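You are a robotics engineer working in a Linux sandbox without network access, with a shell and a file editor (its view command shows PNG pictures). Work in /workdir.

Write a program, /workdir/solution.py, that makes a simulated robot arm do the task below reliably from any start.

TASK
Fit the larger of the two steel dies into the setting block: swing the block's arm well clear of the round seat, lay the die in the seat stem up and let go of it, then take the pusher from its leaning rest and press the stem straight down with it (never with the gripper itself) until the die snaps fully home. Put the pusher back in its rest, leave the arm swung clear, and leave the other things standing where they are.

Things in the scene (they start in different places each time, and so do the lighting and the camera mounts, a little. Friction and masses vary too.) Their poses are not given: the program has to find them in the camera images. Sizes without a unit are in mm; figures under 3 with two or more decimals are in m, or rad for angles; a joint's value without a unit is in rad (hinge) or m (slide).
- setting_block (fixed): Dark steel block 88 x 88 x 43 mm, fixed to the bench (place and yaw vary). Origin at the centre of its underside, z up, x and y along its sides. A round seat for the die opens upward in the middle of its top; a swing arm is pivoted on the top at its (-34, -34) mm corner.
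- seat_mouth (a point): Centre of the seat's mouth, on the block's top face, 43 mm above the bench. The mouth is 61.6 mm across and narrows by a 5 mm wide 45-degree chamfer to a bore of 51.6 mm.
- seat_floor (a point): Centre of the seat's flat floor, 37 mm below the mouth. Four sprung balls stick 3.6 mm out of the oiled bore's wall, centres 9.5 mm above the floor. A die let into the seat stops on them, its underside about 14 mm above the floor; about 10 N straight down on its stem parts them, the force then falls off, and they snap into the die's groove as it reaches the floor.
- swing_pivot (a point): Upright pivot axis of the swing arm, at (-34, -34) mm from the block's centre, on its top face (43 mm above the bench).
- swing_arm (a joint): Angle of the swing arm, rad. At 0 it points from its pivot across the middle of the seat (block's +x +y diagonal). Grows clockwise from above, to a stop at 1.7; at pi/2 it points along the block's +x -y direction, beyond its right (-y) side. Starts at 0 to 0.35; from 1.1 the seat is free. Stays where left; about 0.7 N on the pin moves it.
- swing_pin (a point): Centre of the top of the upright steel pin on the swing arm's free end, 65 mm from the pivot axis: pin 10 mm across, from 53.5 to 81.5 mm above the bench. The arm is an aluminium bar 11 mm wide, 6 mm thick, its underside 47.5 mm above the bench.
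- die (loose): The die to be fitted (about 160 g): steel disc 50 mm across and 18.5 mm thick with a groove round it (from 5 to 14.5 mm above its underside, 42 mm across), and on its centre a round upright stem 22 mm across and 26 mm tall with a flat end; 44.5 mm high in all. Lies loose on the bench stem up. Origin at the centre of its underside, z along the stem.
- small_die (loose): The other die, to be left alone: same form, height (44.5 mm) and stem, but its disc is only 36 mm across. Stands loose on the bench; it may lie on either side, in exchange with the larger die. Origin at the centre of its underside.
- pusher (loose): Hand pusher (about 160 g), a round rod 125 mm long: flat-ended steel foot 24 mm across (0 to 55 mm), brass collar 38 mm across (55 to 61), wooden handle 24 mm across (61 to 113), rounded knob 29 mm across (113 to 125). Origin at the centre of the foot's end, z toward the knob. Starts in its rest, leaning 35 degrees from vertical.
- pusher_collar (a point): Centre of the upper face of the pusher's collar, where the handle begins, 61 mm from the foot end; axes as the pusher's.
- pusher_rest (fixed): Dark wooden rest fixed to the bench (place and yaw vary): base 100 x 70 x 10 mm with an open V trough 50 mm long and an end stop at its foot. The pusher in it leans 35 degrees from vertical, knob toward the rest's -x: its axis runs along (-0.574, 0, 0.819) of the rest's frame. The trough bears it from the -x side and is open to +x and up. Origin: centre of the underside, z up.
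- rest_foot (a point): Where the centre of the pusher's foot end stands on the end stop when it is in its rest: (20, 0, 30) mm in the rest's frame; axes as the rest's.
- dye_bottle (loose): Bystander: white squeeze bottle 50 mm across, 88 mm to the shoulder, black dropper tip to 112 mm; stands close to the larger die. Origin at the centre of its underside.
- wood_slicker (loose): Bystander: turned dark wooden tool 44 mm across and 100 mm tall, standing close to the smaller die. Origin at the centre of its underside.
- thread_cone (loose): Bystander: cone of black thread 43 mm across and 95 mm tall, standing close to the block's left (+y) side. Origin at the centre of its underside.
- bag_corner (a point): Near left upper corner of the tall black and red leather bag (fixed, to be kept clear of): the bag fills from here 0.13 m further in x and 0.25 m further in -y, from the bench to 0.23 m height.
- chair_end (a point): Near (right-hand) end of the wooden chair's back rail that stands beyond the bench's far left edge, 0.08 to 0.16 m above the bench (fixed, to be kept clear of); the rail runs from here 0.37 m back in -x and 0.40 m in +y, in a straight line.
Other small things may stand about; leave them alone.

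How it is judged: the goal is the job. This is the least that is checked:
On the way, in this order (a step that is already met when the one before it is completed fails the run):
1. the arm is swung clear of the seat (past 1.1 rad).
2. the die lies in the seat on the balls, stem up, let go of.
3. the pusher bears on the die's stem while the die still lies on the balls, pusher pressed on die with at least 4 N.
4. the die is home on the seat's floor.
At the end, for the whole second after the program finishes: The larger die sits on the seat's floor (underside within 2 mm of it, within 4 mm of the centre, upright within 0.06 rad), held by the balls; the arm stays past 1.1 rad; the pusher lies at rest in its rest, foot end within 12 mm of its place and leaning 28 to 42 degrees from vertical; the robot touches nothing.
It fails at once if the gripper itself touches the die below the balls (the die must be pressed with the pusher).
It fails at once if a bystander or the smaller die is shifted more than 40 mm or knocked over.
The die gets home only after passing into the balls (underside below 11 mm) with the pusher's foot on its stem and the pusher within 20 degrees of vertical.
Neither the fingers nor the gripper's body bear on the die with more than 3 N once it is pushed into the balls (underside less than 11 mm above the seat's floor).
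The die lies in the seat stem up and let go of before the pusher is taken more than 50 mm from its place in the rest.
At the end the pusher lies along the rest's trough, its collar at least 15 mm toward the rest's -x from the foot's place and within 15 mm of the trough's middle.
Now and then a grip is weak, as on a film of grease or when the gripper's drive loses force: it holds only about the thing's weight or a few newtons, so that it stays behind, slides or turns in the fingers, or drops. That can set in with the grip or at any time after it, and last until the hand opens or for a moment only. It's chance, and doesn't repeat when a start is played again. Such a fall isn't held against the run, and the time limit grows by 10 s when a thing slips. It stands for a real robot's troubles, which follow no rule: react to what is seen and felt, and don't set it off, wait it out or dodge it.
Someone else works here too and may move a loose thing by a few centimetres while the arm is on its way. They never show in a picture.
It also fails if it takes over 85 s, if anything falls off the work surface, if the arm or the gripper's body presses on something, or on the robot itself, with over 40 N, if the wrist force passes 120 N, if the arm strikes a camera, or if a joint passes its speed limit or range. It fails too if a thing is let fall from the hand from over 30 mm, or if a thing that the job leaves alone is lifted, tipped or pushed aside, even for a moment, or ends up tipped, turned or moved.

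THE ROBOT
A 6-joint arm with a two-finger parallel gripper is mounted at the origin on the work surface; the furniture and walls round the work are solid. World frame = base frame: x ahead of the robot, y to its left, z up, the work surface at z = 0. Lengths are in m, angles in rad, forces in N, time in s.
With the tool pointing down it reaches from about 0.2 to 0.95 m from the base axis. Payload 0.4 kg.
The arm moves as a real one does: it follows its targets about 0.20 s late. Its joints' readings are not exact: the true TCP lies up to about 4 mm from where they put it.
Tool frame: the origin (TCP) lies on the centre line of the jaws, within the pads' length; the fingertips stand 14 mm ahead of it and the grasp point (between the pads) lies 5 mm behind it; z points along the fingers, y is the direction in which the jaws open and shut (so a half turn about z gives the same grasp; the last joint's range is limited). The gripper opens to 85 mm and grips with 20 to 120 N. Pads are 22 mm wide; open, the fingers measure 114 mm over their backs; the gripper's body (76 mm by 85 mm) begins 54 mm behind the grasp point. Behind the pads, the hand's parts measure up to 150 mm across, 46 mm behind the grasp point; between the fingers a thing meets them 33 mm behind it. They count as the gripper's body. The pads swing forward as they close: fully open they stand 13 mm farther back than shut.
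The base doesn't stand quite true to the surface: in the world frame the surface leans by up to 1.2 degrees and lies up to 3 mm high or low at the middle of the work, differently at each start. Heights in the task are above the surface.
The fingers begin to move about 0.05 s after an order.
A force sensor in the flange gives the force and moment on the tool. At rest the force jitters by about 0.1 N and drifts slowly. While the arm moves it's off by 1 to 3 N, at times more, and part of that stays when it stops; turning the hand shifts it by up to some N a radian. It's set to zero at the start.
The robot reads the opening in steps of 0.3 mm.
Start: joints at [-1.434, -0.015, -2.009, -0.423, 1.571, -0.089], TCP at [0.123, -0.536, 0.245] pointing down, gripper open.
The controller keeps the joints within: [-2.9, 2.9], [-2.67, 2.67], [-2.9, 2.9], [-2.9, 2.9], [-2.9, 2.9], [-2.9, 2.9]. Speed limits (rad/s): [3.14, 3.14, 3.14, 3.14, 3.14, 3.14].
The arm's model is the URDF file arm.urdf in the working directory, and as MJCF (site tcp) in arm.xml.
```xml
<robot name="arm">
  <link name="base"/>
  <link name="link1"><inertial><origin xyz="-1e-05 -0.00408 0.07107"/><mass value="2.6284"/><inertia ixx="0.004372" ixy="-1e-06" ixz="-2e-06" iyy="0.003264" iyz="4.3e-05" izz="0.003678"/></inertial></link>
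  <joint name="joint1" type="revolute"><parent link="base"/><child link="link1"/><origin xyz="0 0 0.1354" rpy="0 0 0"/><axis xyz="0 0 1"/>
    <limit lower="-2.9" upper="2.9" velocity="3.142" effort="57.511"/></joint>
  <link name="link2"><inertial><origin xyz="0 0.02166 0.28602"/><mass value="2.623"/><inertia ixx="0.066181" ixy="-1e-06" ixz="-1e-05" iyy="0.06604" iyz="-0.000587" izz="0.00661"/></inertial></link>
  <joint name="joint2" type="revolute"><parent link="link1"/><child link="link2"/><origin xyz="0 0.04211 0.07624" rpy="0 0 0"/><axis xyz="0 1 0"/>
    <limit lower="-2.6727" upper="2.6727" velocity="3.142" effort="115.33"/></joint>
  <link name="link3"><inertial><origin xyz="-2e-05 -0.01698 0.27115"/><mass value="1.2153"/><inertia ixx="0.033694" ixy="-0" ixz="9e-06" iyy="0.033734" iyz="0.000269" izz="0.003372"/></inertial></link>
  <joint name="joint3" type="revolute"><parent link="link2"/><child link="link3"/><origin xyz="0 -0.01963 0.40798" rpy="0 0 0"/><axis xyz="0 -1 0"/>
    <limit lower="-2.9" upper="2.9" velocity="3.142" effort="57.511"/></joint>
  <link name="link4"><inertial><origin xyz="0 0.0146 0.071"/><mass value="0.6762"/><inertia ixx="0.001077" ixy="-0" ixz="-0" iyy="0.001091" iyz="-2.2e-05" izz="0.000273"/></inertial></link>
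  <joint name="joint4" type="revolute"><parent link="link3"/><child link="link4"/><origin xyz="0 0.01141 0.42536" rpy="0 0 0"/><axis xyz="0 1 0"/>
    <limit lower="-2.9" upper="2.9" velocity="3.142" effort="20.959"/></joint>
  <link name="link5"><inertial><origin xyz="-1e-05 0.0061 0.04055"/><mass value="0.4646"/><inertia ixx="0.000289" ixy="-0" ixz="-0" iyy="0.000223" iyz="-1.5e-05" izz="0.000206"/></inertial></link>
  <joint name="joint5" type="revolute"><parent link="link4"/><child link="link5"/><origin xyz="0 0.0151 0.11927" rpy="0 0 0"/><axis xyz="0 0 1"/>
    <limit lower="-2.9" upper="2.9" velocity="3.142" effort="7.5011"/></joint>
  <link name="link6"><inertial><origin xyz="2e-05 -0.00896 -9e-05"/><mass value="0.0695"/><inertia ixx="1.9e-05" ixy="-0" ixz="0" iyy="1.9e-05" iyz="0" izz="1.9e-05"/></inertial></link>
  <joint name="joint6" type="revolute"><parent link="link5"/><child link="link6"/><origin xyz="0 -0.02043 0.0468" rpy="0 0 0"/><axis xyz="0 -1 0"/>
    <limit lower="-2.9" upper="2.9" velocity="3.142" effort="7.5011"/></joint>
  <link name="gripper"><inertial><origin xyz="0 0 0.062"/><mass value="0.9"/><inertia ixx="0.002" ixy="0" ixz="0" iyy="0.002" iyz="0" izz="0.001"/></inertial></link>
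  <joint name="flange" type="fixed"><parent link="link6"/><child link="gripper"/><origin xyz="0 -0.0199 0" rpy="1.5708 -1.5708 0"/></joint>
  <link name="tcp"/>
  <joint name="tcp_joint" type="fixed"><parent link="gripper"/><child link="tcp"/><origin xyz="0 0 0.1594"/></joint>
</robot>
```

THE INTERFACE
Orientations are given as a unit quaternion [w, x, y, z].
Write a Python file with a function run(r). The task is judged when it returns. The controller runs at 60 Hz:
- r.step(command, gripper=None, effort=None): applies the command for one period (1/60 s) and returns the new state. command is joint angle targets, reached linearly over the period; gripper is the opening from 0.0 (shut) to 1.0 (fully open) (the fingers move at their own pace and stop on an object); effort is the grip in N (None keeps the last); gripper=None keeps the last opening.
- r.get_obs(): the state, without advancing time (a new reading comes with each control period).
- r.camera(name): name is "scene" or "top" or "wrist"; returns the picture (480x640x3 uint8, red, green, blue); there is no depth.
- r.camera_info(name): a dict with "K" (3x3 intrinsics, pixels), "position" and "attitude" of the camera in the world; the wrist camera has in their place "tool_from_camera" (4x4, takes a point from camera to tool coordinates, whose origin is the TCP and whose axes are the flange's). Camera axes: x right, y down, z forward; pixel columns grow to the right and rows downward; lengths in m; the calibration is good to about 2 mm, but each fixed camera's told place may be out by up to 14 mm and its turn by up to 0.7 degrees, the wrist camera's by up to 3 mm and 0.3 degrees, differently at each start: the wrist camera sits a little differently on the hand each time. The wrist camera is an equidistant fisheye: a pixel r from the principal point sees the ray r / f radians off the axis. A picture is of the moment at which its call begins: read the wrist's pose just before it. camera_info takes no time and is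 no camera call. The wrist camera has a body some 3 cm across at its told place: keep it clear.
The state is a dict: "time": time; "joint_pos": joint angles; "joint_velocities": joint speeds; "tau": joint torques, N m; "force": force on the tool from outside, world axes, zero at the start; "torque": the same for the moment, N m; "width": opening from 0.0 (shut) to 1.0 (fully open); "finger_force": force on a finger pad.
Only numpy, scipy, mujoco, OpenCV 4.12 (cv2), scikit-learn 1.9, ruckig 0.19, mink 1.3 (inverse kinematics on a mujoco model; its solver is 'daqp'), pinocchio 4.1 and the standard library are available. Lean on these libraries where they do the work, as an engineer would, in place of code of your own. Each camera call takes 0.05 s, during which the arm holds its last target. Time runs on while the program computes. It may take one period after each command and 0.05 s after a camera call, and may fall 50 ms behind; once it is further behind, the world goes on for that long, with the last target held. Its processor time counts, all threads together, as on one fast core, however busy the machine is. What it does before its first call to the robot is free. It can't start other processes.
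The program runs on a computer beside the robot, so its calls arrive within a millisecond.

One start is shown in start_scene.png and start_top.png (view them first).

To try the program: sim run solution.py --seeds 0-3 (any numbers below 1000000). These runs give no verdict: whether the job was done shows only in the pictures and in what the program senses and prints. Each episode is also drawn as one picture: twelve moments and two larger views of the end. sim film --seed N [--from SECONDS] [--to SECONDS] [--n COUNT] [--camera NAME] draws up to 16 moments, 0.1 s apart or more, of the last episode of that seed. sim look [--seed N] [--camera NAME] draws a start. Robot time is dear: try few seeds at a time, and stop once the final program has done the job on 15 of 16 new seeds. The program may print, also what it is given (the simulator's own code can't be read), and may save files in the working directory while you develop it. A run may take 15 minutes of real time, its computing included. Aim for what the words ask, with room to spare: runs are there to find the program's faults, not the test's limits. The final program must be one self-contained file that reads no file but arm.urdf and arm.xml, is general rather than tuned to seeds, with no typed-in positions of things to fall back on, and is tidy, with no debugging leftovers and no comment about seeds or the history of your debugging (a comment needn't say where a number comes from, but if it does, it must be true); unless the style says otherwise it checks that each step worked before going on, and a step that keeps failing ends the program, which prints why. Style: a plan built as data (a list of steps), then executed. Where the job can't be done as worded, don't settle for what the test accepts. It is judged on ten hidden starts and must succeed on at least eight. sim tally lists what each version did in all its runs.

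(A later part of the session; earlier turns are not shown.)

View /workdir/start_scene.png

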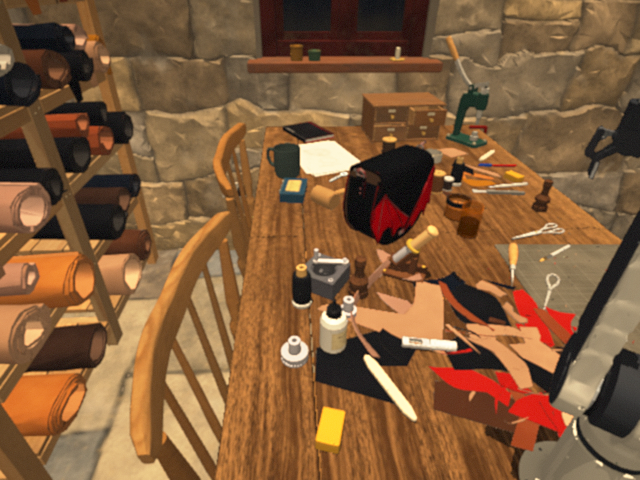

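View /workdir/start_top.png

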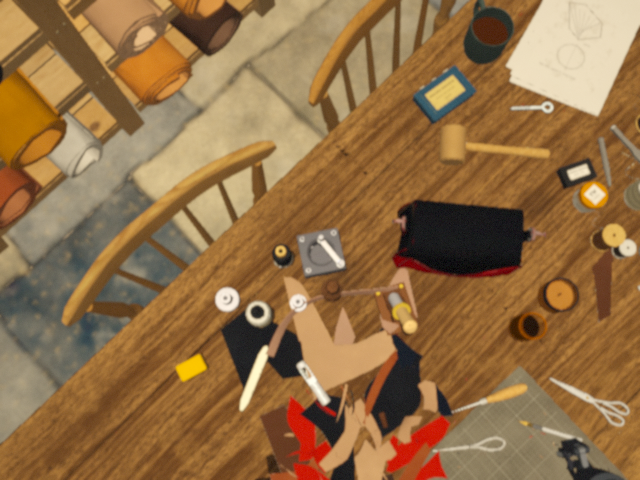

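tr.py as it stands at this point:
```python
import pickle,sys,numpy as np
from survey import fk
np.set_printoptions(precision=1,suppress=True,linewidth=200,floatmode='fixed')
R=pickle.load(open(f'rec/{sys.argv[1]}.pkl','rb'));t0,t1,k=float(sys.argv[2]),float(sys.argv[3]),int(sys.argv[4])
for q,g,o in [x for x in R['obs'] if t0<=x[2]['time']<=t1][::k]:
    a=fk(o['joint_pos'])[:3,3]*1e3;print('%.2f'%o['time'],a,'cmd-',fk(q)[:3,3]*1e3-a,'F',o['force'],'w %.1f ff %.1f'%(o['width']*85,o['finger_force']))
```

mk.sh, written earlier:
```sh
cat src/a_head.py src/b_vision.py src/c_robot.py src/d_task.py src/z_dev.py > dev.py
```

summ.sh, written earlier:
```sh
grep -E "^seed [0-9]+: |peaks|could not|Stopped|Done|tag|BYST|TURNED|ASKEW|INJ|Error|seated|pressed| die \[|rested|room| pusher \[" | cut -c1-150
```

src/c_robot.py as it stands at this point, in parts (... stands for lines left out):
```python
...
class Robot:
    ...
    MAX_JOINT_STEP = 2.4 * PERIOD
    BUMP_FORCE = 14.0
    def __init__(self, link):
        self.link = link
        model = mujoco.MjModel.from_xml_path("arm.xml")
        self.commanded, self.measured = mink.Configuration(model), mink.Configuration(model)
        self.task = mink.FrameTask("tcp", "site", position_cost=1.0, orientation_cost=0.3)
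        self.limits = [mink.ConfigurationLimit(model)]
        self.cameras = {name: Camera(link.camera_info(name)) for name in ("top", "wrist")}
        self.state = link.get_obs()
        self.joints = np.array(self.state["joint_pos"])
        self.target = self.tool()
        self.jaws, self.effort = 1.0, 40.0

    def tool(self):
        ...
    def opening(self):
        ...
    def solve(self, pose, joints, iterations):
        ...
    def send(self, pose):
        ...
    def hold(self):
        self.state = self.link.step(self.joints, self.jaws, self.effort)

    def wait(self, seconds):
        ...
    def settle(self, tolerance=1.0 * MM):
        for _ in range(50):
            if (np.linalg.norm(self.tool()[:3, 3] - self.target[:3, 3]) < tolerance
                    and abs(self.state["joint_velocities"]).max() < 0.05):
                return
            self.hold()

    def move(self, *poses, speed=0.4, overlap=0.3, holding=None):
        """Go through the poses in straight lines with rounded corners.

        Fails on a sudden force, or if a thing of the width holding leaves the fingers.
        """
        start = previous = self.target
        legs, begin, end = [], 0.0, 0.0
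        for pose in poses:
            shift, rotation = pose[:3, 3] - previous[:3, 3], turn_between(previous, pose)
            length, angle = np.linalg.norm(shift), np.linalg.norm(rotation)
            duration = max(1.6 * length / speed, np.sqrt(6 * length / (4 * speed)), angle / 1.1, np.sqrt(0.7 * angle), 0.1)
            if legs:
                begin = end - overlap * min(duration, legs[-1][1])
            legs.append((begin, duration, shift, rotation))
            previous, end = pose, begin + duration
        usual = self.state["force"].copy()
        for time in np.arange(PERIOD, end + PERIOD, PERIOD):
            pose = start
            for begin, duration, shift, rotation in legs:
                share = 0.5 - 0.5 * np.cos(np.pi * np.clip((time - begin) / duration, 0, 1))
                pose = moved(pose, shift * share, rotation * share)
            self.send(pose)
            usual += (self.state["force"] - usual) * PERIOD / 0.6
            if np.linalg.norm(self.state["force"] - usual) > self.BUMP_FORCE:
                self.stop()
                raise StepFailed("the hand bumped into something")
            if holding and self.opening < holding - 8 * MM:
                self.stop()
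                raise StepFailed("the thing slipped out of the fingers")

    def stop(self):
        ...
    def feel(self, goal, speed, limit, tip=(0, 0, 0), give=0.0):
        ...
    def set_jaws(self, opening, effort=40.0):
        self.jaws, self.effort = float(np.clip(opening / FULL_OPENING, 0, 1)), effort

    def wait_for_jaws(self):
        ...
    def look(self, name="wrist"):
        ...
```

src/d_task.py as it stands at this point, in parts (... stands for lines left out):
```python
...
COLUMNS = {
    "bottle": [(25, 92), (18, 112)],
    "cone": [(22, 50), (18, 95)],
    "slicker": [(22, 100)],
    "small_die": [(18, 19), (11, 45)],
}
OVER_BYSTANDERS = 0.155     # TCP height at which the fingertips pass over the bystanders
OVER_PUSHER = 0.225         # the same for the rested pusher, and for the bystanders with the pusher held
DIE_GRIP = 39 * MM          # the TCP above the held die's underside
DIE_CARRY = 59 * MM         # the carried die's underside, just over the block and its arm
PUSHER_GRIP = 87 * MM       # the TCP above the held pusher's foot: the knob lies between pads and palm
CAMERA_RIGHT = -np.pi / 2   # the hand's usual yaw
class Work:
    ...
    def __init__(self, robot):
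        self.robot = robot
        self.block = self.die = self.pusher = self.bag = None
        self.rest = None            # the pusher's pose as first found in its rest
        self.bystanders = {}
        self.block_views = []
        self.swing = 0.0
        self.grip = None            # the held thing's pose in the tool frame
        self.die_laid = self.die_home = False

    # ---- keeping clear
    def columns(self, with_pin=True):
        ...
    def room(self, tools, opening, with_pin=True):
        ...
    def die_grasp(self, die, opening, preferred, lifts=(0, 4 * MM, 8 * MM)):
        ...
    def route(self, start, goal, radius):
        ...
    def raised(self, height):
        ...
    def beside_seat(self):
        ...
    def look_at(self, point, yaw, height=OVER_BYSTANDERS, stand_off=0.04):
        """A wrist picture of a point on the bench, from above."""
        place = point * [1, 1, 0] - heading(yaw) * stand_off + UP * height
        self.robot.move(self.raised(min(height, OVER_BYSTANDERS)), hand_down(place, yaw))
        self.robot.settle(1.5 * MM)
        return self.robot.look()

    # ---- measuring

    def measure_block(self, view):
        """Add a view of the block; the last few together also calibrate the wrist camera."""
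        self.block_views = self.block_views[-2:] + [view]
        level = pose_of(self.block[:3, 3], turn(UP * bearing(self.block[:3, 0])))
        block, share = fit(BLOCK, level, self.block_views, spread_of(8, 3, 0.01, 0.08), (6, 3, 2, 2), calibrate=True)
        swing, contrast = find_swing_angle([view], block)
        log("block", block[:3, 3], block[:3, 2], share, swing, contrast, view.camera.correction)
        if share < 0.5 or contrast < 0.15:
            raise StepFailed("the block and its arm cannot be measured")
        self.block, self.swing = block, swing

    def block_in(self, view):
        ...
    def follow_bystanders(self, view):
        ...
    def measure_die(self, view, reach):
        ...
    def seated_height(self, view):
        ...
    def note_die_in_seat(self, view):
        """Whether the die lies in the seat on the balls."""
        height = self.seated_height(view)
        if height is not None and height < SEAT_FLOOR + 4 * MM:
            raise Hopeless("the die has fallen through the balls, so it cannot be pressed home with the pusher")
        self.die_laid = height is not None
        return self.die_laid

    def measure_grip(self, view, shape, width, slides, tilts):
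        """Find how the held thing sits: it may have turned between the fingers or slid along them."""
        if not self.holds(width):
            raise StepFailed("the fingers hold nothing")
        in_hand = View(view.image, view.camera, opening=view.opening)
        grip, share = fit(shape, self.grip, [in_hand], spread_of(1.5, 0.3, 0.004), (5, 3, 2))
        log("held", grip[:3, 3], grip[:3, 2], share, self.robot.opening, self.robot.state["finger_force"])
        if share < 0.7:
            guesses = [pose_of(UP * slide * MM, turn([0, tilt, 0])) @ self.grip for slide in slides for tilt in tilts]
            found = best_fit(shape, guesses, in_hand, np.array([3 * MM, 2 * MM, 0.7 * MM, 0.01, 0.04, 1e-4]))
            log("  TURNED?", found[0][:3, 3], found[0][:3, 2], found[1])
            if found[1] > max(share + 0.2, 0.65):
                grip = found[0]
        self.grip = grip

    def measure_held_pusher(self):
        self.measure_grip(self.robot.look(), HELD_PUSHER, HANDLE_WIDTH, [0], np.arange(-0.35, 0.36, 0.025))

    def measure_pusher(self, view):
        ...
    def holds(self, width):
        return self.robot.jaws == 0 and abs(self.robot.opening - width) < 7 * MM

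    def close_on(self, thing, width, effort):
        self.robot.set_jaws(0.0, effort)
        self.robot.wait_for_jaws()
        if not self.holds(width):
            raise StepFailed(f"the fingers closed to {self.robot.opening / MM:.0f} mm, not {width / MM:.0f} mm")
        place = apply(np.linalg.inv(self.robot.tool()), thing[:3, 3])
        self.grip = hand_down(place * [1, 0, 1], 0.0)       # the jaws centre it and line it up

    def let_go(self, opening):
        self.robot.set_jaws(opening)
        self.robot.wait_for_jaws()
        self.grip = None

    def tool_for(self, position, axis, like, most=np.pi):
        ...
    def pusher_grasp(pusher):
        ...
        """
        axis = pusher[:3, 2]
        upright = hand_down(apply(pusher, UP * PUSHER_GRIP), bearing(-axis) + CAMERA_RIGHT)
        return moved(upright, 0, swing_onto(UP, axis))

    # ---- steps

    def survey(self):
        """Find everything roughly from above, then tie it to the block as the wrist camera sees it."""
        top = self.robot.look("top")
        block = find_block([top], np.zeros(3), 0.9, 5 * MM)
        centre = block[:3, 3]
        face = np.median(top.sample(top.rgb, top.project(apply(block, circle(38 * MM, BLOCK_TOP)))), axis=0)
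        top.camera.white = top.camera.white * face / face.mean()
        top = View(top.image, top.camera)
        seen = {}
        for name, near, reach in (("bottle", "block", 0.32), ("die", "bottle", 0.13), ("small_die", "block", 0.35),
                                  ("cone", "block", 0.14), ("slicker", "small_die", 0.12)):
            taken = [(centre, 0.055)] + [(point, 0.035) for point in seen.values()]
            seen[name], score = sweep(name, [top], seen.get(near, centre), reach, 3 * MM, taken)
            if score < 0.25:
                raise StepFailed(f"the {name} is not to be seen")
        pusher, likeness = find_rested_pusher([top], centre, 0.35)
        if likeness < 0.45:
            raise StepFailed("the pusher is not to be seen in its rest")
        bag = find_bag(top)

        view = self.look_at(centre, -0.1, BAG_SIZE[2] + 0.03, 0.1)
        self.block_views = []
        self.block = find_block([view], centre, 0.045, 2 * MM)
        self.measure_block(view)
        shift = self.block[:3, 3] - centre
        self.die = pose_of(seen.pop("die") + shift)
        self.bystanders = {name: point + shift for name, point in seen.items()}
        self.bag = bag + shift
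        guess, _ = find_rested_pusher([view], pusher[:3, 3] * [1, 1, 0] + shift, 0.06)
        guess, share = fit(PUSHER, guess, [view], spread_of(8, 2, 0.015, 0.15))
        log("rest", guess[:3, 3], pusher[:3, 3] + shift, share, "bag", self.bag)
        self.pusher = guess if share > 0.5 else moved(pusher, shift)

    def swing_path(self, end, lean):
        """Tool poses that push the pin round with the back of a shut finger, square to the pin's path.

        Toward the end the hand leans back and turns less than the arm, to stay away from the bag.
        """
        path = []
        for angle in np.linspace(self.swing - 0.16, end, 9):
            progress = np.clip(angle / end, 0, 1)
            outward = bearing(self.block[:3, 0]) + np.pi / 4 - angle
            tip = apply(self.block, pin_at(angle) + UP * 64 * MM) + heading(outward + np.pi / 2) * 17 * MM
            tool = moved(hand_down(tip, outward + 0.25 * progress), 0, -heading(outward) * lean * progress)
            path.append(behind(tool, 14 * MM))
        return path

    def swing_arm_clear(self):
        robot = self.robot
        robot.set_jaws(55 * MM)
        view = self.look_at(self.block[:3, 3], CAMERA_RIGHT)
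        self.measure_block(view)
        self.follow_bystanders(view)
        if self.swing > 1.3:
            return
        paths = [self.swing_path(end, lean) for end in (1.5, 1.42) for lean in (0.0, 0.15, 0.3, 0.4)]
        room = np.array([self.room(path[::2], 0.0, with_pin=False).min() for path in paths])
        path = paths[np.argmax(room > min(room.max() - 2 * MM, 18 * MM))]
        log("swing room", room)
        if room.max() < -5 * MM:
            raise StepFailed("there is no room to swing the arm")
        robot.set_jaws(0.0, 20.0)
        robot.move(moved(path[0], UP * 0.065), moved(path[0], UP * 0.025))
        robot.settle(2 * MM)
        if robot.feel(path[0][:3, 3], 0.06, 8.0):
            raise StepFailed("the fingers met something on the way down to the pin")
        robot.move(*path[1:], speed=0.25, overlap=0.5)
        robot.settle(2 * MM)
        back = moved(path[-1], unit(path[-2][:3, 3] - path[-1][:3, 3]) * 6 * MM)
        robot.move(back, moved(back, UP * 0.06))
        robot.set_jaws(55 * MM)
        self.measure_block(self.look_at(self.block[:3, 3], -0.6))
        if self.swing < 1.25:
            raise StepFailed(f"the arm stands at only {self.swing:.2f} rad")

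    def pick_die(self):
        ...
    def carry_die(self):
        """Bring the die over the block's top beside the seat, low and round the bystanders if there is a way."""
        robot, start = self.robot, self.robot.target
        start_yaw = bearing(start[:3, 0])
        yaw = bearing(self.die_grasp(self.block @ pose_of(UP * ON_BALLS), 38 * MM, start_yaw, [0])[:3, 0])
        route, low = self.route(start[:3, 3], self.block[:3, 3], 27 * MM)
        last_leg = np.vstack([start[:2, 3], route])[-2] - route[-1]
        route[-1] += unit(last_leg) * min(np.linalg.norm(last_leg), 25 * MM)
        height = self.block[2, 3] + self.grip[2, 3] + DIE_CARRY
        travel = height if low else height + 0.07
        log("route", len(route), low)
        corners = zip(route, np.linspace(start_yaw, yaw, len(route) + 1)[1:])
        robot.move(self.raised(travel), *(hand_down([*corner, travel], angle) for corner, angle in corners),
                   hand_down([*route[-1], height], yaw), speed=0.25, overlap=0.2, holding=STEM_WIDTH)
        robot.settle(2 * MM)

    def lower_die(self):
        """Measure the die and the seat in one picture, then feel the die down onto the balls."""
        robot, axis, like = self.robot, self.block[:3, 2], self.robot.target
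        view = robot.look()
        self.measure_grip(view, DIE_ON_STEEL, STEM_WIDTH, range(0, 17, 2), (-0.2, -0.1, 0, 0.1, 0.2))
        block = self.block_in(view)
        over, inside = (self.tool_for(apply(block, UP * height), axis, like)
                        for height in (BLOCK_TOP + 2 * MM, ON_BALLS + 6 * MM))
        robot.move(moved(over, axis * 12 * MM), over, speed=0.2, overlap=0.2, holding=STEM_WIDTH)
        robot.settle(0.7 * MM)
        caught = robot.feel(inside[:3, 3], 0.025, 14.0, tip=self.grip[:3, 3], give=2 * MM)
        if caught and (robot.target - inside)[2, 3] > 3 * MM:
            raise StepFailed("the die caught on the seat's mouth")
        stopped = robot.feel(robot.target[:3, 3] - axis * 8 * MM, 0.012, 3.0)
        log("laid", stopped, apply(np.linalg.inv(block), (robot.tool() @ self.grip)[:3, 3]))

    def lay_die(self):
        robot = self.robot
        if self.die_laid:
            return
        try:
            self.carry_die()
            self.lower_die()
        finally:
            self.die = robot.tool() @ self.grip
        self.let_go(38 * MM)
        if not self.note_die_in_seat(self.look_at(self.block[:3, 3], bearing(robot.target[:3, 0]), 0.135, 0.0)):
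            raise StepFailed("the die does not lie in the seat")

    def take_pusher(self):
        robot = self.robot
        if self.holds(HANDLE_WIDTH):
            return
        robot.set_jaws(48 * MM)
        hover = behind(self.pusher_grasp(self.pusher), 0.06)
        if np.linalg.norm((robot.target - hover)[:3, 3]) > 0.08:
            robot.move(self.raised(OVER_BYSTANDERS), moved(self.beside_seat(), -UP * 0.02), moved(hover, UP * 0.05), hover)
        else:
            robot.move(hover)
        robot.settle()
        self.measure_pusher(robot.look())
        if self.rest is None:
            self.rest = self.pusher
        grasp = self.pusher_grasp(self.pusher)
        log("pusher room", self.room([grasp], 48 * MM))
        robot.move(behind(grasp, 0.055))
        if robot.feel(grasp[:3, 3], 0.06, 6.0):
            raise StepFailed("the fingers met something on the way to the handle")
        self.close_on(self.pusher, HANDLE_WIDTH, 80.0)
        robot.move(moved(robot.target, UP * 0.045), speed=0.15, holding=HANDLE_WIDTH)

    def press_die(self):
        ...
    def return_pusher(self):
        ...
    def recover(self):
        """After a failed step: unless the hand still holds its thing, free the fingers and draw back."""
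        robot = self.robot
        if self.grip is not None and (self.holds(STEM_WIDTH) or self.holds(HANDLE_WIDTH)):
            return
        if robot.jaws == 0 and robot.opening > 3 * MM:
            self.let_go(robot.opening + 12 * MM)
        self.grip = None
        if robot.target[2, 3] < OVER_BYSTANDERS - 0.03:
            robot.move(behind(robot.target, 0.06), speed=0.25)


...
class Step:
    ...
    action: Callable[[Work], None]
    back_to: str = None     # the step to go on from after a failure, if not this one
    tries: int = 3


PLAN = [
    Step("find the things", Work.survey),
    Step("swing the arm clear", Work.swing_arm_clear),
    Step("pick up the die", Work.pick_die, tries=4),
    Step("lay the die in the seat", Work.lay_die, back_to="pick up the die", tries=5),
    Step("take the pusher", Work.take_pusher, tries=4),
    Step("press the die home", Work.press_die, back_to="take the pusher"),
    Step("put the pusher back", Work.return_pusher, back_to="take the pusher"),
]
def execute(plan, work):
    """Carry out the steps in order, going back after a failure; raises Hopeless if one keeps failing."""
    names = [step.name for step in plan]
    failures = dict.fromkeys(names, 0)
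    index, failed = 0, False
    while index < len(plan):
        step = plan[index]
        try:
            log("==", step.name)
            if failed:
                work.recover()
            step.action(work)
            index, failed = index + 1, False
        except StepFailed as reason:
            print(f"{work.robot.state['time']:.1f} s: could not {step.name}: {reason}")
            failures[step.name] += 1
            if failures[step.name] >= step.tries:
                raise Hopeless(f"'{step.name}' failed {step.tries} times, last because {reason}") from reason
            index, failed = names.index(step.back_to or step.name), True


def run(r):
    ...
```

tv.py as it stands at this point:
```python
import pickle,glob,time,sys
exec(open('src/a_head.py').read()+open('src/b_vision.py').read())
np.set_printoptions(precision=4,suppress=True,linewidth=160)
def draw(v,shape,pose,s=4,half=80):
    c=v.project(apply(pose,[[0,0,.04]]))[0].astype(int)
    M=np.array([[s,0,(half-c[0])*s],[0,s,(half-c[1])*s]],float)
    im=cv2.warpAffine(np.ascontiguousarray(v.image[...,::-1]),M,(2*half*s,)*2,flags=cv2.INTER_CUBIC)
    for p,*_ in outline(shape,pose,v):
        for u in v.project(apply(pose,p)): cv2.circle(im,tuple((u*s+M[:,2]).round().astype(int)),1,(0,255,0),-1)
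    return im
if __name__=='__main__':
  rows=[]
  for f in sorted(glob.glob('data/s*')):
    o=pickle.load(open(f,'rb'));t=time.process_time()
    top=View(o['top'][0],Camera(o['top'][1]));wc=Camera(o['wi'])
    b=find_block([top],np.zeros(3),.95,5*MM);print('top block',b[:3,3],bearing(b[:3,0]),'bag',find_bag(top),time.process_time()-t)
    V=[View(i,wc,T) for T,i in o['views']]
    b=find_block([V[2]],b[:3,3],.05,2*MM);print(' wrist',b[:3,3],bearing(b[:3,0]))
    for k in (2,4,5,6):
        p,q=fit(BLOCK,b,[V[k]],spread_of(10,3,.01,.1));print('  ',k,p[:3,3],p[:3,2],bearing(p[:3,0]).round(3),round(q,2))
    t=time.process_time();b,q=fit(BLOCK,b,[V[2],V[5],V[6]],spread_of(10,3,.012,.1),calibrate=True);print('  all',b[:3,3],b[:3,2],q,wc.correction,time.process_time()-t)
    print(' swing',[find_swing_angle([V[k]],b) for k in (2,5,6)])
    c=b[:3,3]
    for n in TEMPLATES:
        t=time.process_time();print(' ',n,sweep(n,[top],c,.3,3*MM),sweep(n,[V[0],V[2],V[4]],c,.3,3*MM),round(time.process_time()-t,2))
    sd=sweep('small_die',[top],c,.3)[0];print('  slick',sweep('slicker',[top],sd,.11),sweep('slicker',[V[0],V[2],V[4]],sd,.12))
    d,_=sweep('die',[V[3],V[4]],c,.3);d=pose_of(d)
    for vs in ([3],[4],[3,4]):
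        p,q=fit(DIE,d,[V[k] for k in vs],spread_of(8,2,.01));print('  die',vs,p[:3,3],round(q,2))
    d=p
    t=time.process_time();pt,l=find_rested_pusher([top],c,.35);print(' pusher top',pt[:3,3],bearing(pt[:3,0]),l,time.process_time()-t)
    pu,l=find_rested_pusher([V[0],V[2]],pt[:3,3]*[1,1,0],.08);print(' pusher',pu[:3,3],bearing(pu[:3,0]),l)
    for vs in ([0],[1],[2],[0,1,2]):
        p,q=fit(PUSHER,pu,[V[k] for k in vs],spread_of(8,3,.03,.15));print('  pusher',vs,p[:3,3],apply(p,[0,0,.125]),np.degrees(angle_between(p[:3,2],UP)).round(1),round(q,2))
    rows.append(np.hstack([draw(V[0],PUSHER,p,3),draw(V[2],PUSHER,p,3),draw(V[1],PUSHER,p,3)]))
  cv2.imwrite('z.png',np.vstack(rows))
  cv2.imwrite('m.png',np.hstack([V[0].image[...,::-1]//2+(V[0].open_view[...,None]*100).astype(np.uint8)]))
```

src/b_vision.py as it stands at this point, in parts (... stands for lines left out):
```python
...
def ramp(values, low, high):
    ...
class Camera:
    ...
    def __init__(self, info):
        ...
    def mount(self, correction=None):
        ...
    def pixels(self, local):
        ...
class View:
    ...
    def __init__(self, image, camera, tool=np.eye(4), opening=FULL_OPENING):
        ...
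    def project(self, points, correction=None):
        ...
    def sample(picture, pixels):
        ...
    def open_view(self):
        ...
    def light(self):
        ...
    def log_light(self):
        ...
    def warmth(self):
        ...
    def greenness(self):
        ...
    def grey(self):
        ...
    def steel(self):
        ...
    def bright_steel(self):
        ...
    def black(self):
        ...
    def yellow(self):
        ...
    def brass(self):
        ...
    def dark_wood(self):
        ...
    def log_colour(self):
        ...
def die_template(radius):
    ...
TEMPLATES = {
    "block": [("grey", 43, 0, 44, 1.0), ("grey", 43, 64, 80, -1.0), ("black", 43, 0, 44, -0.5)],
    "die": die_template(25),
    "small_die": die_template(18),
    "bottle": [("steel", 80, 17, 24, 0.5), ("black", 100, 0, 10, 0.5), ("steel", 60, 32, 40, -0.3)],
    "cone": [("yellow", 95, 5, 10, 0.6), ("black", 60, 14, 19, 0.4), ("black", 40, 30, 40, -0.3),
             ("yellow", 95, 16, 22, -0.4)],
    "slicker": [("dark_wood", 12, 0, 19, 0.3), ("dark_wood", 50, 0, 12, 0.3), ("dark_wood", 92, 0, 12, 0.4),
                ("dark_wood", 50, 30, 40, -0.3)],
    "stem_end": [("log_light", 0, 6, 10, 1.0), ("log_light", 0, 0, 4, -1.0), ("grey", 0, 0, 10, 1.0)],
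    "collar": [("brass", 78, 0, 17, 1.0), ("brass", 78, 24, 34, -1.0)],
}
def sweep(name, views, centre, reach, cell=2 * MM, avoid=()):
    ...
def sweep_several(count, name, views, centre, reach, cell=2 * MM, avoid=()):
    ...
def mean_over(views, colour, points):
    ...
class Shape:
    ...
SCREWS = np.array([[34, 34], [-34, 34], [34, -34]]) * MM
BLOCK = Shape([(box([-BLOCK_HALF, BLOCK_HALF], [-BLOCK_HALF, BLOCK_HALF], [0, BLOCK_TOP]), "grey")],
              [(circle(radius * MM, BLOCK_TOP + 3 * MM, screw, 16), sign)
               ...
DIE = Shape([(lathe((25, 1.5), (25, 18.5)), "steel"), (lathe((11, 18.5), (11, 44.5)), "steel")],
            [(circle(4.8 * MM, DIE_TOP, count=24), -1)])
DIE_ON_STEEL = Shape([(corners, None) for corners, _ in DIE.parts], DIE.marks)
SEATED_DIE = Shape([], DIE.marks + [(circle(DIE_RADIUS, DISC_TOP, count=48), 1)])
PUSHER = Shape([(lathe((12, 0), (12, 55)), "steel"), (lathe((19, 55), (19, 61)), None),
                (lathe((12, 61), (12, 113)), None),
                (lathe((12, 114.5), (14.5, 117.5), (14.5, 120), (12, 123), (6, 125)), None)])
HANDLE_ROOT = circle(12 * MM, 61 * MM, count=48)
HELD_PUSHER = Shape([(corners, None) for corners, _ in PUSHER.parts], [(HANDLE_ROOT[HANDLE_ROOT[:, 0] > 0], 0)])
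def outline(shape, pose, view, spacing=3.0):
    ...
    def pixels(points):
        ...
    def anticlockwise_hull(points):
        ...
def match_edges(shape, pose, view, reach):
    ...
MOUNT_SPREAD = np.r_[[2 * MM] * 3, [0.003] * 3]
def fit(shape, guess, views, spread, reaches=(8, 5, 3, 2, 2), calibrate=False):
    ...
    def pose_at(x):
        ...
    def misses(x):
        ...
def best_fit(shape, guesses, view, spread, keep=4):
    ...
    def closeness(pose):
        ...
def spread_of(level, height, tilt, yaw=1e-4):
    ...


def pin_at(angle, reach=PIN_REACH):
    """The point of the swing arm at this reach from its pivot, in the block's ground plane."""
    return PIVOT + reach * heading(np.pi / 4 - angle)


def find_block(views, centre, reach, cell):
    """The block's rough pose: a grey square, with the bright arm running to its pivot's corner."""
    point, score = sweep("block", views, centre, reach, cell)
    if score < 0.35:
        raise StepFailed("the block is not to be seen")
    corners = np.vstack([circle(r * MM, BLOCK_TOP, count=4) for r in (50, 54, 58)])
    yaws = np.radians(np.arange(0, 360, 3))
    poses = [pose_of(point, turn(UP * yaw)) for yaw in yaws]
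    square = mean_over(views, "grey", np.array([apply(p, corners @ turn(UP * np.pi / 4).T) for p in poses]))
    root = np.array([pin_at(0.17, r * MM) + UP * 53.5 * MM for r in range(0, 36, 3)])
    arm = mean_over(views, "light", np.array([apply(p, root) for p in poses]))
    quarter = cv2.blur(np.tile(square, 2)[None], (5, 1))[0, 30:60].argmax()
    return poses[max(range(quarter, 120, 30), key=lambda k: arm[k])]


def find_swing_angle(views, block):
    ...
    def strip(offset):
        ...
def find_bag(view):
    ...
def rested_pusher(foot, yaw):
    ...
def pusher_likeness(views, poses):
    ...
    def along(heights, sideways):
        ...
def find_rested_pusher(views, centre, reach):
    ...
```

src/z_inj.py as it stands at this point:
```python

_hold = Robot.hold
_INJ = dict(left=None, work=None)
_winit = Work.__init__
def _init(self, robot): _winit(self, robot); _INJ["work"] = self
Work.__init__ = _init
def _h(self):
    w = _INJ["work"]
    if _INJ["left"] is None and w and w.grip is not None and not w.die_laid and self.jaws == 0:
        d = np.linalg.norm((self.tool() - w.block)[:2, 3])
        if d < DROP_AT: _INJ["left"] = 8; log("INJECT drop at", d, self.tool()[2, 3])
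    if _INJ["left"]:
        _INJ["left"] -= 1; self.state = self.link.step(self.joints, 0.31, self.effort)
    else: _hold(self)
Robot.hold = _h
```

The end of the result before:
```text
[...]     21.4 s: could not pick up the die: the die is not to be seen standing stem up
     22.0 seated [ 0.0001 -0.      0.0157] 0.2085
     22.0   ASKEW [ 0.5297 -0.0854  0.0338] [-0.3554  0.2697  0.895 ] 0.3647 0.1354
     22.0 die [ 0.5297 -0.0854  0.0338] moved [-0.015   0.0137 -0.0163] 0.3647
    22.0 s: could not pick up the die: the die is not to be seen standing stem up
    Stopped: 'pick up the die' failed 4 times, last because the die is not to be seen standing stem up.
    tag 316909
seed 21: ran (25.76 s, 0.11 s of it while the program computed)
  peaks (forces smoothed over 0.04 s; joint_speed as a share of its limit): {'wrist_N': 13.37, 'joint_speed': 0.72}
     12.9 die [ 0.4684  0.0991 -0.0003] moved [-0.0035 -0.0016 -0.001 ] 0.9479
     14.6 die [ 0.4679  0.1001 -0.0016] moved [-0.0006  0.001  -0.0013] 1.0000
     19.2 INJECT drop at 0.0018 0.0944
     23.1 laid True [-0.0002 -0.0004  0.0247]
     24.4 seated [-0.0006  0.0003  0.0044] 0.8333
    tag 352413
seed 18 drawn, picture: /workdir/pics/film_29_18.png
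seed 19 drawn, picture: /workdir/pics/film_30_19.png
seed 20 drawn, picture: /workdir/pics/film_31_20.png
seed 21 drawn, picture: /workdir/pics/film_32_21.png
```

```bash
cd /workdir; head -14 o18.txt; tail -8 o19.txt; tail -6 o21.txt; python tr.py 352413 19.1 20.2 5;python tr.py 352413 22 23.3 8; python - <<'E'
import pickle,cv2,numpy as np
a=pickle.load(open('rec/276729.pkl','rb'))['pics'];b=pickle.load(open('rec/316909.pkl','rb'))['pics'];c=pickle.load(open('rec/352413.pkl','rb'))['pics']
cv2.imwrite('z.png',np.vstack([np.hstack([a[0][2],a[1][2]]),np.hstack([b[-1][2],c[-1][2]])])[...,::-1])
E
```

View /workdir/z.png

```text
seed 18: ran (7.03 s, 0.28 s of it while the program computed)
  peaks (forces smoothed over 0.04 s; joint_speed as a share of its limit): {'wrist_N': 1.81, 'joint_speed': 0.3}
  printed:
      0.0 == find the things
      2.8 block [ 0.5511 -0.083   0.0009] [-0.0004 -0.0004  1.    ] 0.8280 0.1200 0.0478 [ 0.0001 -0.      0.0004 -0.     -0.     -0.    ]
    2.8 s: could not find the things: the block and its arm cannot be measured
      2.8 == find the things
    4.2 s: could not find the things: the block is not to be seen
      4.2 == find the things
      5.7 block [ 0.5511 -0.083   0.0009] [-0.0004 -0.0003  1.    ] 0.8280 0.6100 0.0490 [ 0.0001 -0.      0.0004 -0.     -0.     -0.    ]
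    5.7 s: could not find the things: the block and its arm cannot be measured
    Stopped: 'find the things' failed 3 times, last because the block and its arm cannot be measured.
    tag 276729
seed 18 drawn, picture: /workdir/pics/film_29_18.png
     39.7 held [0.0014 0.0003 0.0872] [ 0.0013  0.0018 -1.    ] 0.8110 0.0227 82.9408
     41.6 trough True [-0.0007 -0.0023  0.0039]
     42.2 rested True [-0.0008 -0.0019  0.0041]
     43.7 pusher [ 0.001   0.0019 -0.0016] 35.9316 0.6926
    Done after 43.7 s: the die is home and the pusher is back in its rest.
    tag 296538
seed 19 drawn, picture: /workdir/pics/film_30_19.png
1 run
     23.1 laid True [-0.0002 -0.0004  0.0247]
     24.4 seated [-0.0006  0.0003  0.0044] 0.8333
    Stopped: the die has fallen through the balls, so it cannot be pressed home with the pusher.
    tag 352413
seed 21 drawn, picture: /workdir/pics/film_32_21.png
1 run
19.11 [572.6 -86.7  96.4] cmd- [ 4.2 -2.2 -5.8] F [ 0.7 -0.9 -1.2] w 19.7 ff 59.4
19.19 [574.9 -87.9  94.4] cmd- [ 1.8 -1.0 -8.5] F [ 1.5  0.0 -0.6] w 19.7 ff 59.4
19.27 [575.5 -88.4  90.4] cmd- [ 1.2 -0.5 -6.4] F [ 1.2  0.1 -0.5] w 23.3 ff 0.0
19.36 [576.6 -88.3  87.6] cmd- [ 0.1 -0.5 -3.7] F [-0.2 -1.1  1.8] w 26.3 ff 0.0
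19.44 [577.1 -87.7  85.9] cmd- [-0.4 -1.2 -2.0] F [ 1.5 -0.7  0.5] w 18.1 ff 0.0
19.52 [577.4 -87.7  85.2] cmd- [-0.8 -1.2 -1.3] F [ 0.9 -0.1  0.6] w 5.7 ff 0.0
19.61 [577.4 -88.9  84.9] cmd- [-0.7  0.0 -1.0] F [ 0.5 -0.7  0.3] w 0.0 ff 0.0
19.69 [577.3 -90.0  84.8] cmd- [-0.6  1.1 -0.9] F [ 1.2 -0.6  0.5] w 0.0 ff 0.0
19.77 [577.2 -90.1  84.7] cmd- [-0.6  1.2 -0.8] F [ 1.2 -0.6  1.0] w 0.0 ff 0.0
19.86 [577.3 -90.1  84.7] cmd- [-0.6  1.2 -0.8] F [ 1.3 -0.5  0.4] w 0.0 ff 0.0
19.94 [577.3 -90.0  84.7] cmd- [-0.6  1.1 -0.7] F [ 1.1 -0.6  0.3] w 0.0 ff 0.0
20.02 [577.3 -89.9  84.6] cmd- [-0.6  1.1 -0.7] F [ 1.2 -0.6  0.4] w 0.0 ff 0.0
20.11 [577.3 -89.9  84.6] cmd- [-0.6  1.0 -0.7] F [ 0.9 -0.5  0.3] w 0.0 ff 0.0
20.19 [577.3 -89.9  84.6] cmd- [-0.6  1.0 -0.7] F [ 1.1 -0.7  0.4] w 0.0 ff 0.0
22.01 [579.4 -89.3  75.1] cmd- [-8.1  1.2 -9.4] F [ 4.9 -1.0 10.7] w -0.0 ff 5.3
22.14 [572.3 -87.6  66.9] cmd- [-0.4 -0.7 -1.8] F [-0.4 -1.4 -0.1] w 0.0 ff 0.0
22.27 [571.3 -87.4  64.6] cmd- [ 2.4 -1.3  0.3] F [ 0.8 -0.6 -0.5] w 0.0 ff 0.0
22.41 [571.7 -87.5  63.7] cmd- [ 4.0 -1.8  1.2] F [-0.2 -0.5  1.3] w 0.0 ff 0.6
22.54 [573.5 -88.1  63.7] cmd- [ 2.8 -1.3  1.2] F [ 0.3 -1.0  0.2] w 0.0 ff 0.2
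22.68 [575.2 -88.9  64.0] cmd- [ 1.6 -0.7 -0.5] F [ 0.2 -0.5  0.2] w 0.0 ff 0.0
22.81 [576.0 -89.3  63.6] cmd- [ 0.9 -0.4 -1.7] F [-3.4  0.5  6.0] w 0.0 ff 2.8
22.94 [576.2 -89.4  63.6] cmd- [ 0.1 -0.0  0.0] F [-8.0  1.4 11.0] w 0.0 ff 5.2
23.07 [576.2 -89.4  63.6] cmd- [ 0.1 -0.0 -0.0] F [-7.9  1.2 11.1] w 0.0 ff 5.2
23.21 [576.9 -89.3  64.0] cmd- [-0.6 -0.1 -0.4] F [ 0.7 -0.3  1.4] w 10.7 ff 0.1
```

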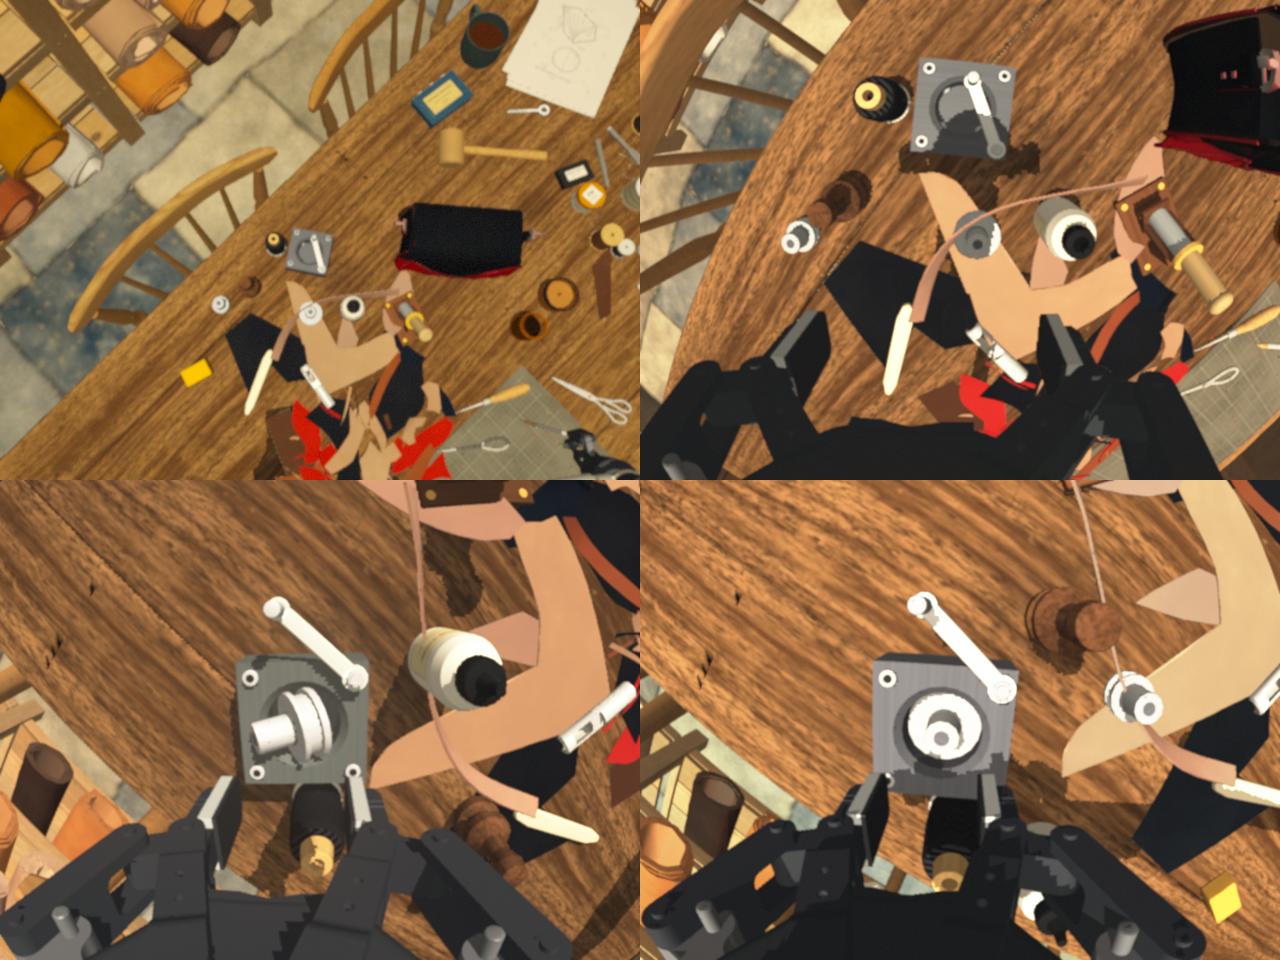

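```bash
cd /workdir; python - <<'E'
import re
s=open('src/c_robot.py').read()
s=s.replace('''        self.jaws, self.effort = 1.0, 40.0
''','''        self.jaws, self.effort = 1.0, 40.0
        self.held_width = None      # while a thing is held, the width at which it is held
''')
s=s.replace('''        self.state = self.link.step(self.joints, self.jaws, self.effort)
''','''        """Let one period pass; stops the arm and fails as soon as a held thing leaves the fingers."""
        self.state = self.link.step(self.joints, self.jaws, self.effort)
        if self.held_width and self.opening < self.held_width - 5 * MM:
            self.held_width = None
            self.stop()
            raise StepFailed("it slipped out of the fingers")
''')
s=s.replace(''', holding=None):
        """Go through the poses in straight lines with rounded corners.

        Fails on a sudden force, or if a thing of the width holding leaves the fingers.
        """''','''):
        """Go through the poses in straight lines with rounded corners; fails on a sudden force."""''')
s=s.replace('''            if holding and self.opening < holding - 8 * MM:
                self.stop()
                raise StepFailed("the thing slipped out of the fingers")
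''','')
s=s.replace('''0, 1)), effort
''','''0, 1)), effort
        self.held_width = None
''')
open('src/c_robot.py','w').write(s)

s=open('src/d_task.py').read()
s=re.sub(r',\s+holding=\w+','',s)
s=s.replace('''        return self.robot.jaws == 0 and abs(self.robot.opening - width) < 7 * MM''','''        return self.robot.held_width == width''')
s=s.replace('''        self.robot.wait_for_jaws()
        if not self.holds(width):
            raise StepFailed(f"the fingers closed to {self.robot.opening / MM:.0f} mm, not {width / MM:.0f} mm")
''','''        self.robot.wait_for_jaws()
        if abs(self.robot.opening - width) > 4 * MM:
            raise StepFailed(f"the fingers closed to {self.robot.opening / MM:.0f} mm, not {width / MM:.0f} mm")
        self.robot.held_width = width
''')
s=s.replace('''shape, width, slides, tilts):''','''shape, slides, tilts):''').replace('''        if not self.holds(width):
            raise StepFailed("the fingers hold nothing")
''','').replace("HELD_PUSHER, HANDLE_WIDTH, [0]","HELD_PUSHER, [0]").replace("DIE_ON_STEEL, STEM_WIDTH, range","DIE_ON_STEEL, range")
s=s.replace("if self.grip is not None and (self.holds(STEM_WIDTH) or self.holds(HANDLE_WIDTH)):","if robot.held_width:")
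# carry straight over the seat
s=s.replace("Bring the die over the block's top beside the seat, low","Bring the die over the seat, low")
s=s.replace('''        last_leg = np.vstack([start[:2, 3], route])[-2] - route[-1]
        route[-1] += unit(last_leg) * min(np.linalg.norm(last_leg), 25 * MM)
''','')
i=s.index('        over, inside = (');j=s.index('        log("laid"')
s=s[:i]+'''        over, in_bore = (self.tool_for(apply(block, UP * height), axis, like)
                         for height in (BLOCK_TOP + 2 * MM, ON_BALLS + 10 * MM))
        robot.move(moved(over, axis * 12 * MM), over, speed=0.2)
        robot.settle(0.7 * MM)
        caught = robot.feel(in_bore[:3, 3], 0.025, 9.0, tip=self.grip[:3, 3], give=2 * MM)
        if caught and (robot.target - in_bore)[2, 3] > 2 * MM:
            raise StepFailed("the die caught on the seat's mouth")
        stopped = robot.feel(robot.target[:3, 3] - axis * 12 * MM, 0.016, 3.0, tip=self.grip[:3, 3], give=2 * MM)
'''+s[j:]
# survey in two steps
i=s.index('    def survey');j=s.index('    def swing_path')
s=s[:i]+'''    def survey(self):
        """Find everything roughly with the top camera, while the arm is still out of its way."""
        top = self.robot.look("top")
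        self.block = find_block(top)
        centre = self.block[:3, 3]
        face = np.median(top.sample(top.rgb, top.project(apply(self.block, circle(38 * MM, BLOCK_TOP)))), axis=0)
        top.camera.white = top.camera.white * face / face.mean()
        top = View(top.image, top.camera)
        seen = {}
        for name, near, reach in (("bottle", "block", 0.32), ("die", "bottle", 0.13), ("small_die", "block", 0.35),
                                  ("cone", "block", 0.14), ("slicker", "small_die", 0.12)):
            taken = [(centre, 0.055)] + [(point, 0.035) for point in seen.values()]
            seen[name], score = sweep(name, [top], seen.get(near, centre), reach, 3 * MM, taken)
            if score < 0.25:
                raise StepFailed(f"the {name} is not to be seen")
        self.pusher, likeness = find_rested_pusher([top], centre, 0.35)
        if likeness < 0.45:
            raise StepFailed("the pusher is not to be seen in its rest")
        self.die, self.bystanders, self.bag = pose_of(seen.pop("die")), seen, find_bag(top)

    def register(self):
        """Measure the block with the wrist camera, and shift the top camera's findings to match."""
        centre = self.block[:3, 3]
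        view = self.look_at(centre, -0.1, BAG_SIZE[2] + 0.03, 0.1)
        guess = pose_of(sweep("block", [view], centre, 0.045)[0], self.block[:3, :3])
        guess, _ = fit(BLOCK, guess, [view], spread_of(8, 2, 0.005, 0.1))
        quarters = [guess @ pose_of(rotation=turn(UP * k * np.pi / 2)) for k in range(4)]
        self.block_views = []
        self.measure_block(view, max(quarters, key=lambda block: find_swing_angle([view], block)[1]))
        shift = self.block[:3, 3] - centre
        self.die, self.pusher, self.bag = moved(self.die, shift), moved(self.pusher, shift), self.bag + shift
        self.bystanders = {name: point + shift for name, point in self.bystanders.items()}
        guess, _ = find_rested_pusher([view], self.pusher[:3, 3] - UP * REST_FOOT_HEIGHT, 0.06)
        pusher, share = fit(PUSHER, guess, [view], spread_of(8, 2, 0.015, 0.15))
        log("rest", pusher[:3, 3], self.pusher[:3, 3], share, "bag", self.bag)
        if share > 0.5 and np.linalg.norm((pusher - self.pusher)[:3, 3]) < 0.025:
            self.pusher = pusher

'''+s[j:]
s=s.replace("def measure_block(self, view):","def measure_block(self, view, guess):").replace("level = pose_of(self.block[:3, 3], turn(UP * bearing(self.block[:3, 0])))","level = pose_of(guess[:3, 3], turn(UP * bearing(guess[:3, 0])))")
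s=s.replace("self.measure_block(view)\n","self.measure_block(view, self.block)\n").replace("-0.6))","-0.6), self.block)")
s=s.replace('''    Step("swing the arm clear"''','''    Step("measure the block", Work.register),
    Step("swing the arm clear"''')
s=s.replace('''        """A wrist picture of a point on the bench, from above."""
''','''        """A wrist picture of a point on the bench, from above; after a failure, from another side."""
        yaw += (0.0, -0.45, 0.45)[self.setbacks % 3]
''').replace('''        self.die_laid = self.die_home = False
''','''        self.die_laid = self.die_home = False
        self.setbacks = 0           # how often the present step has failed
''').replace('''            if failed:
                work.recover()
''','''            if failed:
                work.recover()
            work.setbacks = failures[step.name]
''')
s=s.replace('''        if not self.note_die_in_seat(self.look_at(self.block[:3, 3], bearing(robot.target[:3, 0]), 0.135, 0.0)):''','''        robot.move(self.raised(0.135))
        robot.settle(1.5 * MM)
        if not self.note_die_in_seat(robot.look()):''').replace("self.raised(min(height, OVER_BYSTANDERS))","self.raised(OVER_BYSTANDERS)")
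open('src/d_task.py','w').write(s)

s=open('src/b_vision.py').read()
s=s.replace('''def find_block(views, centre, reach, cell):
    """The block's rough pose: a grey square, with the bright arm running to its pivot's corner."""
    point, score = sweep("block", views, centre, reach, cell)
''','''def find_block(view):
    """The block's rough pose within the robot's reach: a grey square with a bright arm from one corner."""
    views = [view]
    point, score = sweep("block", views, np.zeros(3), 0.9, 5 * MM)
''')
open('src/b_vision.py','w').write(s)
s=open('src/z_inj.py').read().replace('_INJ["left"] = 8','_INJ["left"] = 14');open('src/z_inj.py','w').write(s)
E
sh mk.sh; for p in "18 0.085" "19 0.040" "21 0.002"; do set -- $p; (cat dev.py src/z_inj.py; echo "DROP_AT=$2") > inj.py; sim run inj.py --seeds $1 > o$1.txt; sh summ.sh < o$1.txt | grep -vE " pusher \[|room|trough|rested";  done
```

```text
seed 18: ran (32.52 s, 3.76 s of it while the program computed)
  peaks (forces smoothed over 0.04 s; joint_speed as a share of its limit): {'wrist_N': 2.57, 'joint_speed': 0.67}
     12.5   ASKEW [ 0.4225 -0.0828 -0.004 ] [-0.0168  0.0157  0.9997] 0.8979 0.5534
     12.5 die [ 0.4225 -0.0828 -0.004 ] moved [-0.0015  0.0012 -0.0055] 0.8979
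     14.5   ASKEW [ 0.4223 -0.0816 -0.0038] [-0.0155  0.0182  0.9997] 0.8493 0.4667
     14.5 die [ 0.4223 -0.0816 -0.0038] moved [-0.0002  0.0013  0.0002] 0.8493
     17.4 INJECT drop at 0.0831 0.0998
    18.1 s: could not lay the die in the seat: it slipped out of the fingers
     19.2 seated [-0.0001  0.      0.0049] 0.0839
     19.2   ASKEW [ 0.5274 -0.064   0.0477] [-0.4827 -0.0123  0.8757] 0.7246 0.1145
     19.2 die [ 0.5274 -0.064   0.0477] moved [-0.0131  0.0197 -0.0135] 0.7246
     21.1   ASKEW [ 0.5252 -0.0626  0.0461] [-0.4173 -0.1312  0.8993] 0.4460 0.1501
     21.1 die [ 0.5252 -0.0626  0.0461] moved [-0.0022  0.0014 -0.0016] 0.4460
    21.1 s: could not pick up the die: the die is not to be seen standing stem up
     23.3 seated [ 0.     -0.0001  0.015 ] 0.1045
     23.3   ASKEW [ 0.5281 -0.0623  0.0451] [-0.4911 -0.0486  0.8697] 0.6056 0.2500
     23.3 die [ 0.5281 -0.0623  0.0451] moved [ 0.0006  0.0017 -0.0025] 0.6056
     25.1   ASKEW [ 0.5263 -0.0626  0.0457] [-0.4369 -0.0681  0.8969] 0.4718 0.1858
     25.1 die [ 0.5263 -0.0626  0.0457] moved [-0.0018 -0.0003  0.0006] 0.4718
    25.1 s: could not pick up the die: the die is not to be seen standing stem up
     27.4 seated [-0.0001 -0.      0.0059] 0.1130
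     27.4   ASKEW [ 0.527  -0.0621  0.0449] [-0.4382 -0.1018  0.8931] 0.4966 0.1770
     27.4 die [ 0.527  -0.0621  0.0449] moved [-0.001   0.0002 -0.0002] 0.4966
    27.4 s: could not pick up the die: the die is not to be seen standing stem up
     28.8 seated [ 0.     -0.0001  0.004 ] 0.0808
     28.8   ASKEW [ 0.5275 -0.0612  0.0435] [-0.4491 -0.1219  0.8851] 0.5535 0.1287
     28.8 die [ 0.5275 -0.0612  0.0435] moved [-0.0006  0.0011 -0.0016] 0.5535
     30.8   ASKEW [ 0.5259 -0.0617  0.0449] [-0.3733 -0.1562  0.9145] 0.5269 0.2007
     30.8 die [ 0.5259 -0.0617  0.0449] moved [-0.0016 -0.0006  0.0014] 0.5269
    30.8 s: could not pick up the die: the die is not to be seen standing stem up
    Stopped: 'pick up the die' failed 4 times, last because the die is not to be seen standing stem up.
    tag 276729
seed 19: ran (29.99 s, 1.38 s of it while the program computed)
  peaks (forces smoothed over 0.04 s; joint_speed as a share of its limit): {'wrist_N': 2.61, 'joint_speed': 0.57}
     12.9 die [ 0.4463 -0.0465 -0.0022] moved [-0.0022  0.0004 -0.001 ] 0.8769
     14.2 die [ 0.4463 -0.0445 -0.0051] moved [-0.      0.002  -0.0029] 0.8286
    16.5 s: could not lay the die in the seat: it slipped out of the fingers
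     18.0 die [ 0.444  -0.0458 -0.002 ] moved [-0.0005 -0.0021 -0.0272] 0.8153
     19.4 die [ 0.4438 -0.0442 -0.005 ] moved [-0.0002  0.0017 -0.003 ] 0.7981
     22.1 INJECT drop at 0.0383 0.0969
    22.8 s: could not lay the die in the seat: it slipped out of the fingers
     24.1 seated [ 0.0002 -0.      0.0174] 0.2783
     24.1   ASKEW [ 0.5152 -0.0224 -0.002 ] [ 0.1765 -0.1076  0.9784] 0.4027 0.1495
     24.1 die [ 0.5152 -0.0224 -0.002 ] moved [-0.0376  0.0448 -0.0596] 0.4027
    24.1 s: could not pick up the die: the die is not to be seen standing stem up
     25.5 seated [0.0001 0.0002 0.0135] 0.3084
     25.5   ASKEW [ 0.6125 -0.0081  0.0398] [0.0074 0.1879 0.9822] 0.3787 0.1180
     25.5 die [ 0.6125 -0.0081  0.0398] moved [ 0.0597  0.0591 -0.0178] 0.3787
    25.5 s: could not pick up the die: the die is not to be seen standing stem up
     27.1 seated [0.0002 0.0003 0.0123] 0.2324
     27.1   ASKEW [0.62   0.0497 0.0086] [ 0.1649 -0.0822  0.9829] 0.3895 0.1250
     27.1 die [0.62   0.0497 0.0086] moved [ 0.0672  0.1169 -0.049 ] 0.3895
    27.1 s: could not pick up the die: the die is not to be seen standing stem up
     28.4 seated [0.0002 0.0002 0.014 ] 0.2773
     28.4   ASKEW [ 0.5156 -0.0228 -0.0023] [ 0.1698 -0.102   0.9802] 0.3327 0.1464
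     28.4 die [ 0.5156 -0.0228 -0.0023] moved [-0.0372  0.0443 -0.0599] 0.3327
    28.4 s: could not pick up the die: the die is not to be seen standing stem up
    Stopped: 'pick up the die' failed 4 times, last because the die is not to be seen standing stem up.
    tag 296538
seed 21: ran (40.7 s, 0.18 s of it while the program computed)
  peaks (forces smoothed over 0.04 s; joint_speed as a share of its limit): {'wrist_N': 22.49, 'joint_speed': 0.72}
     12.9 die [ 0.4684  0.0991 -0.0004] moved [-0.0035 -0.0015 -0.0014] 0.9583
     14.6 die [ 0.4679  0.1001 -0.0016] moved [-0.0006  0.001  -0.0012] 1.0000
     18.7 INJECT drop at 0.0018 0.0984
    19.4 s: could not lay the die in the seat: it slipped out of the fingers
     20.8 seated [-0.0003 -0.0001  0.0199] 0.9167
     31.7 pressed True [0.0031 0.0003 0.049 ]
     32.5 seated [-0.0005  0.0002  0.0059] 0.9722
    Done after 39.4 s: the die is home and the pusher is back in its rest.
    tag 352413
```

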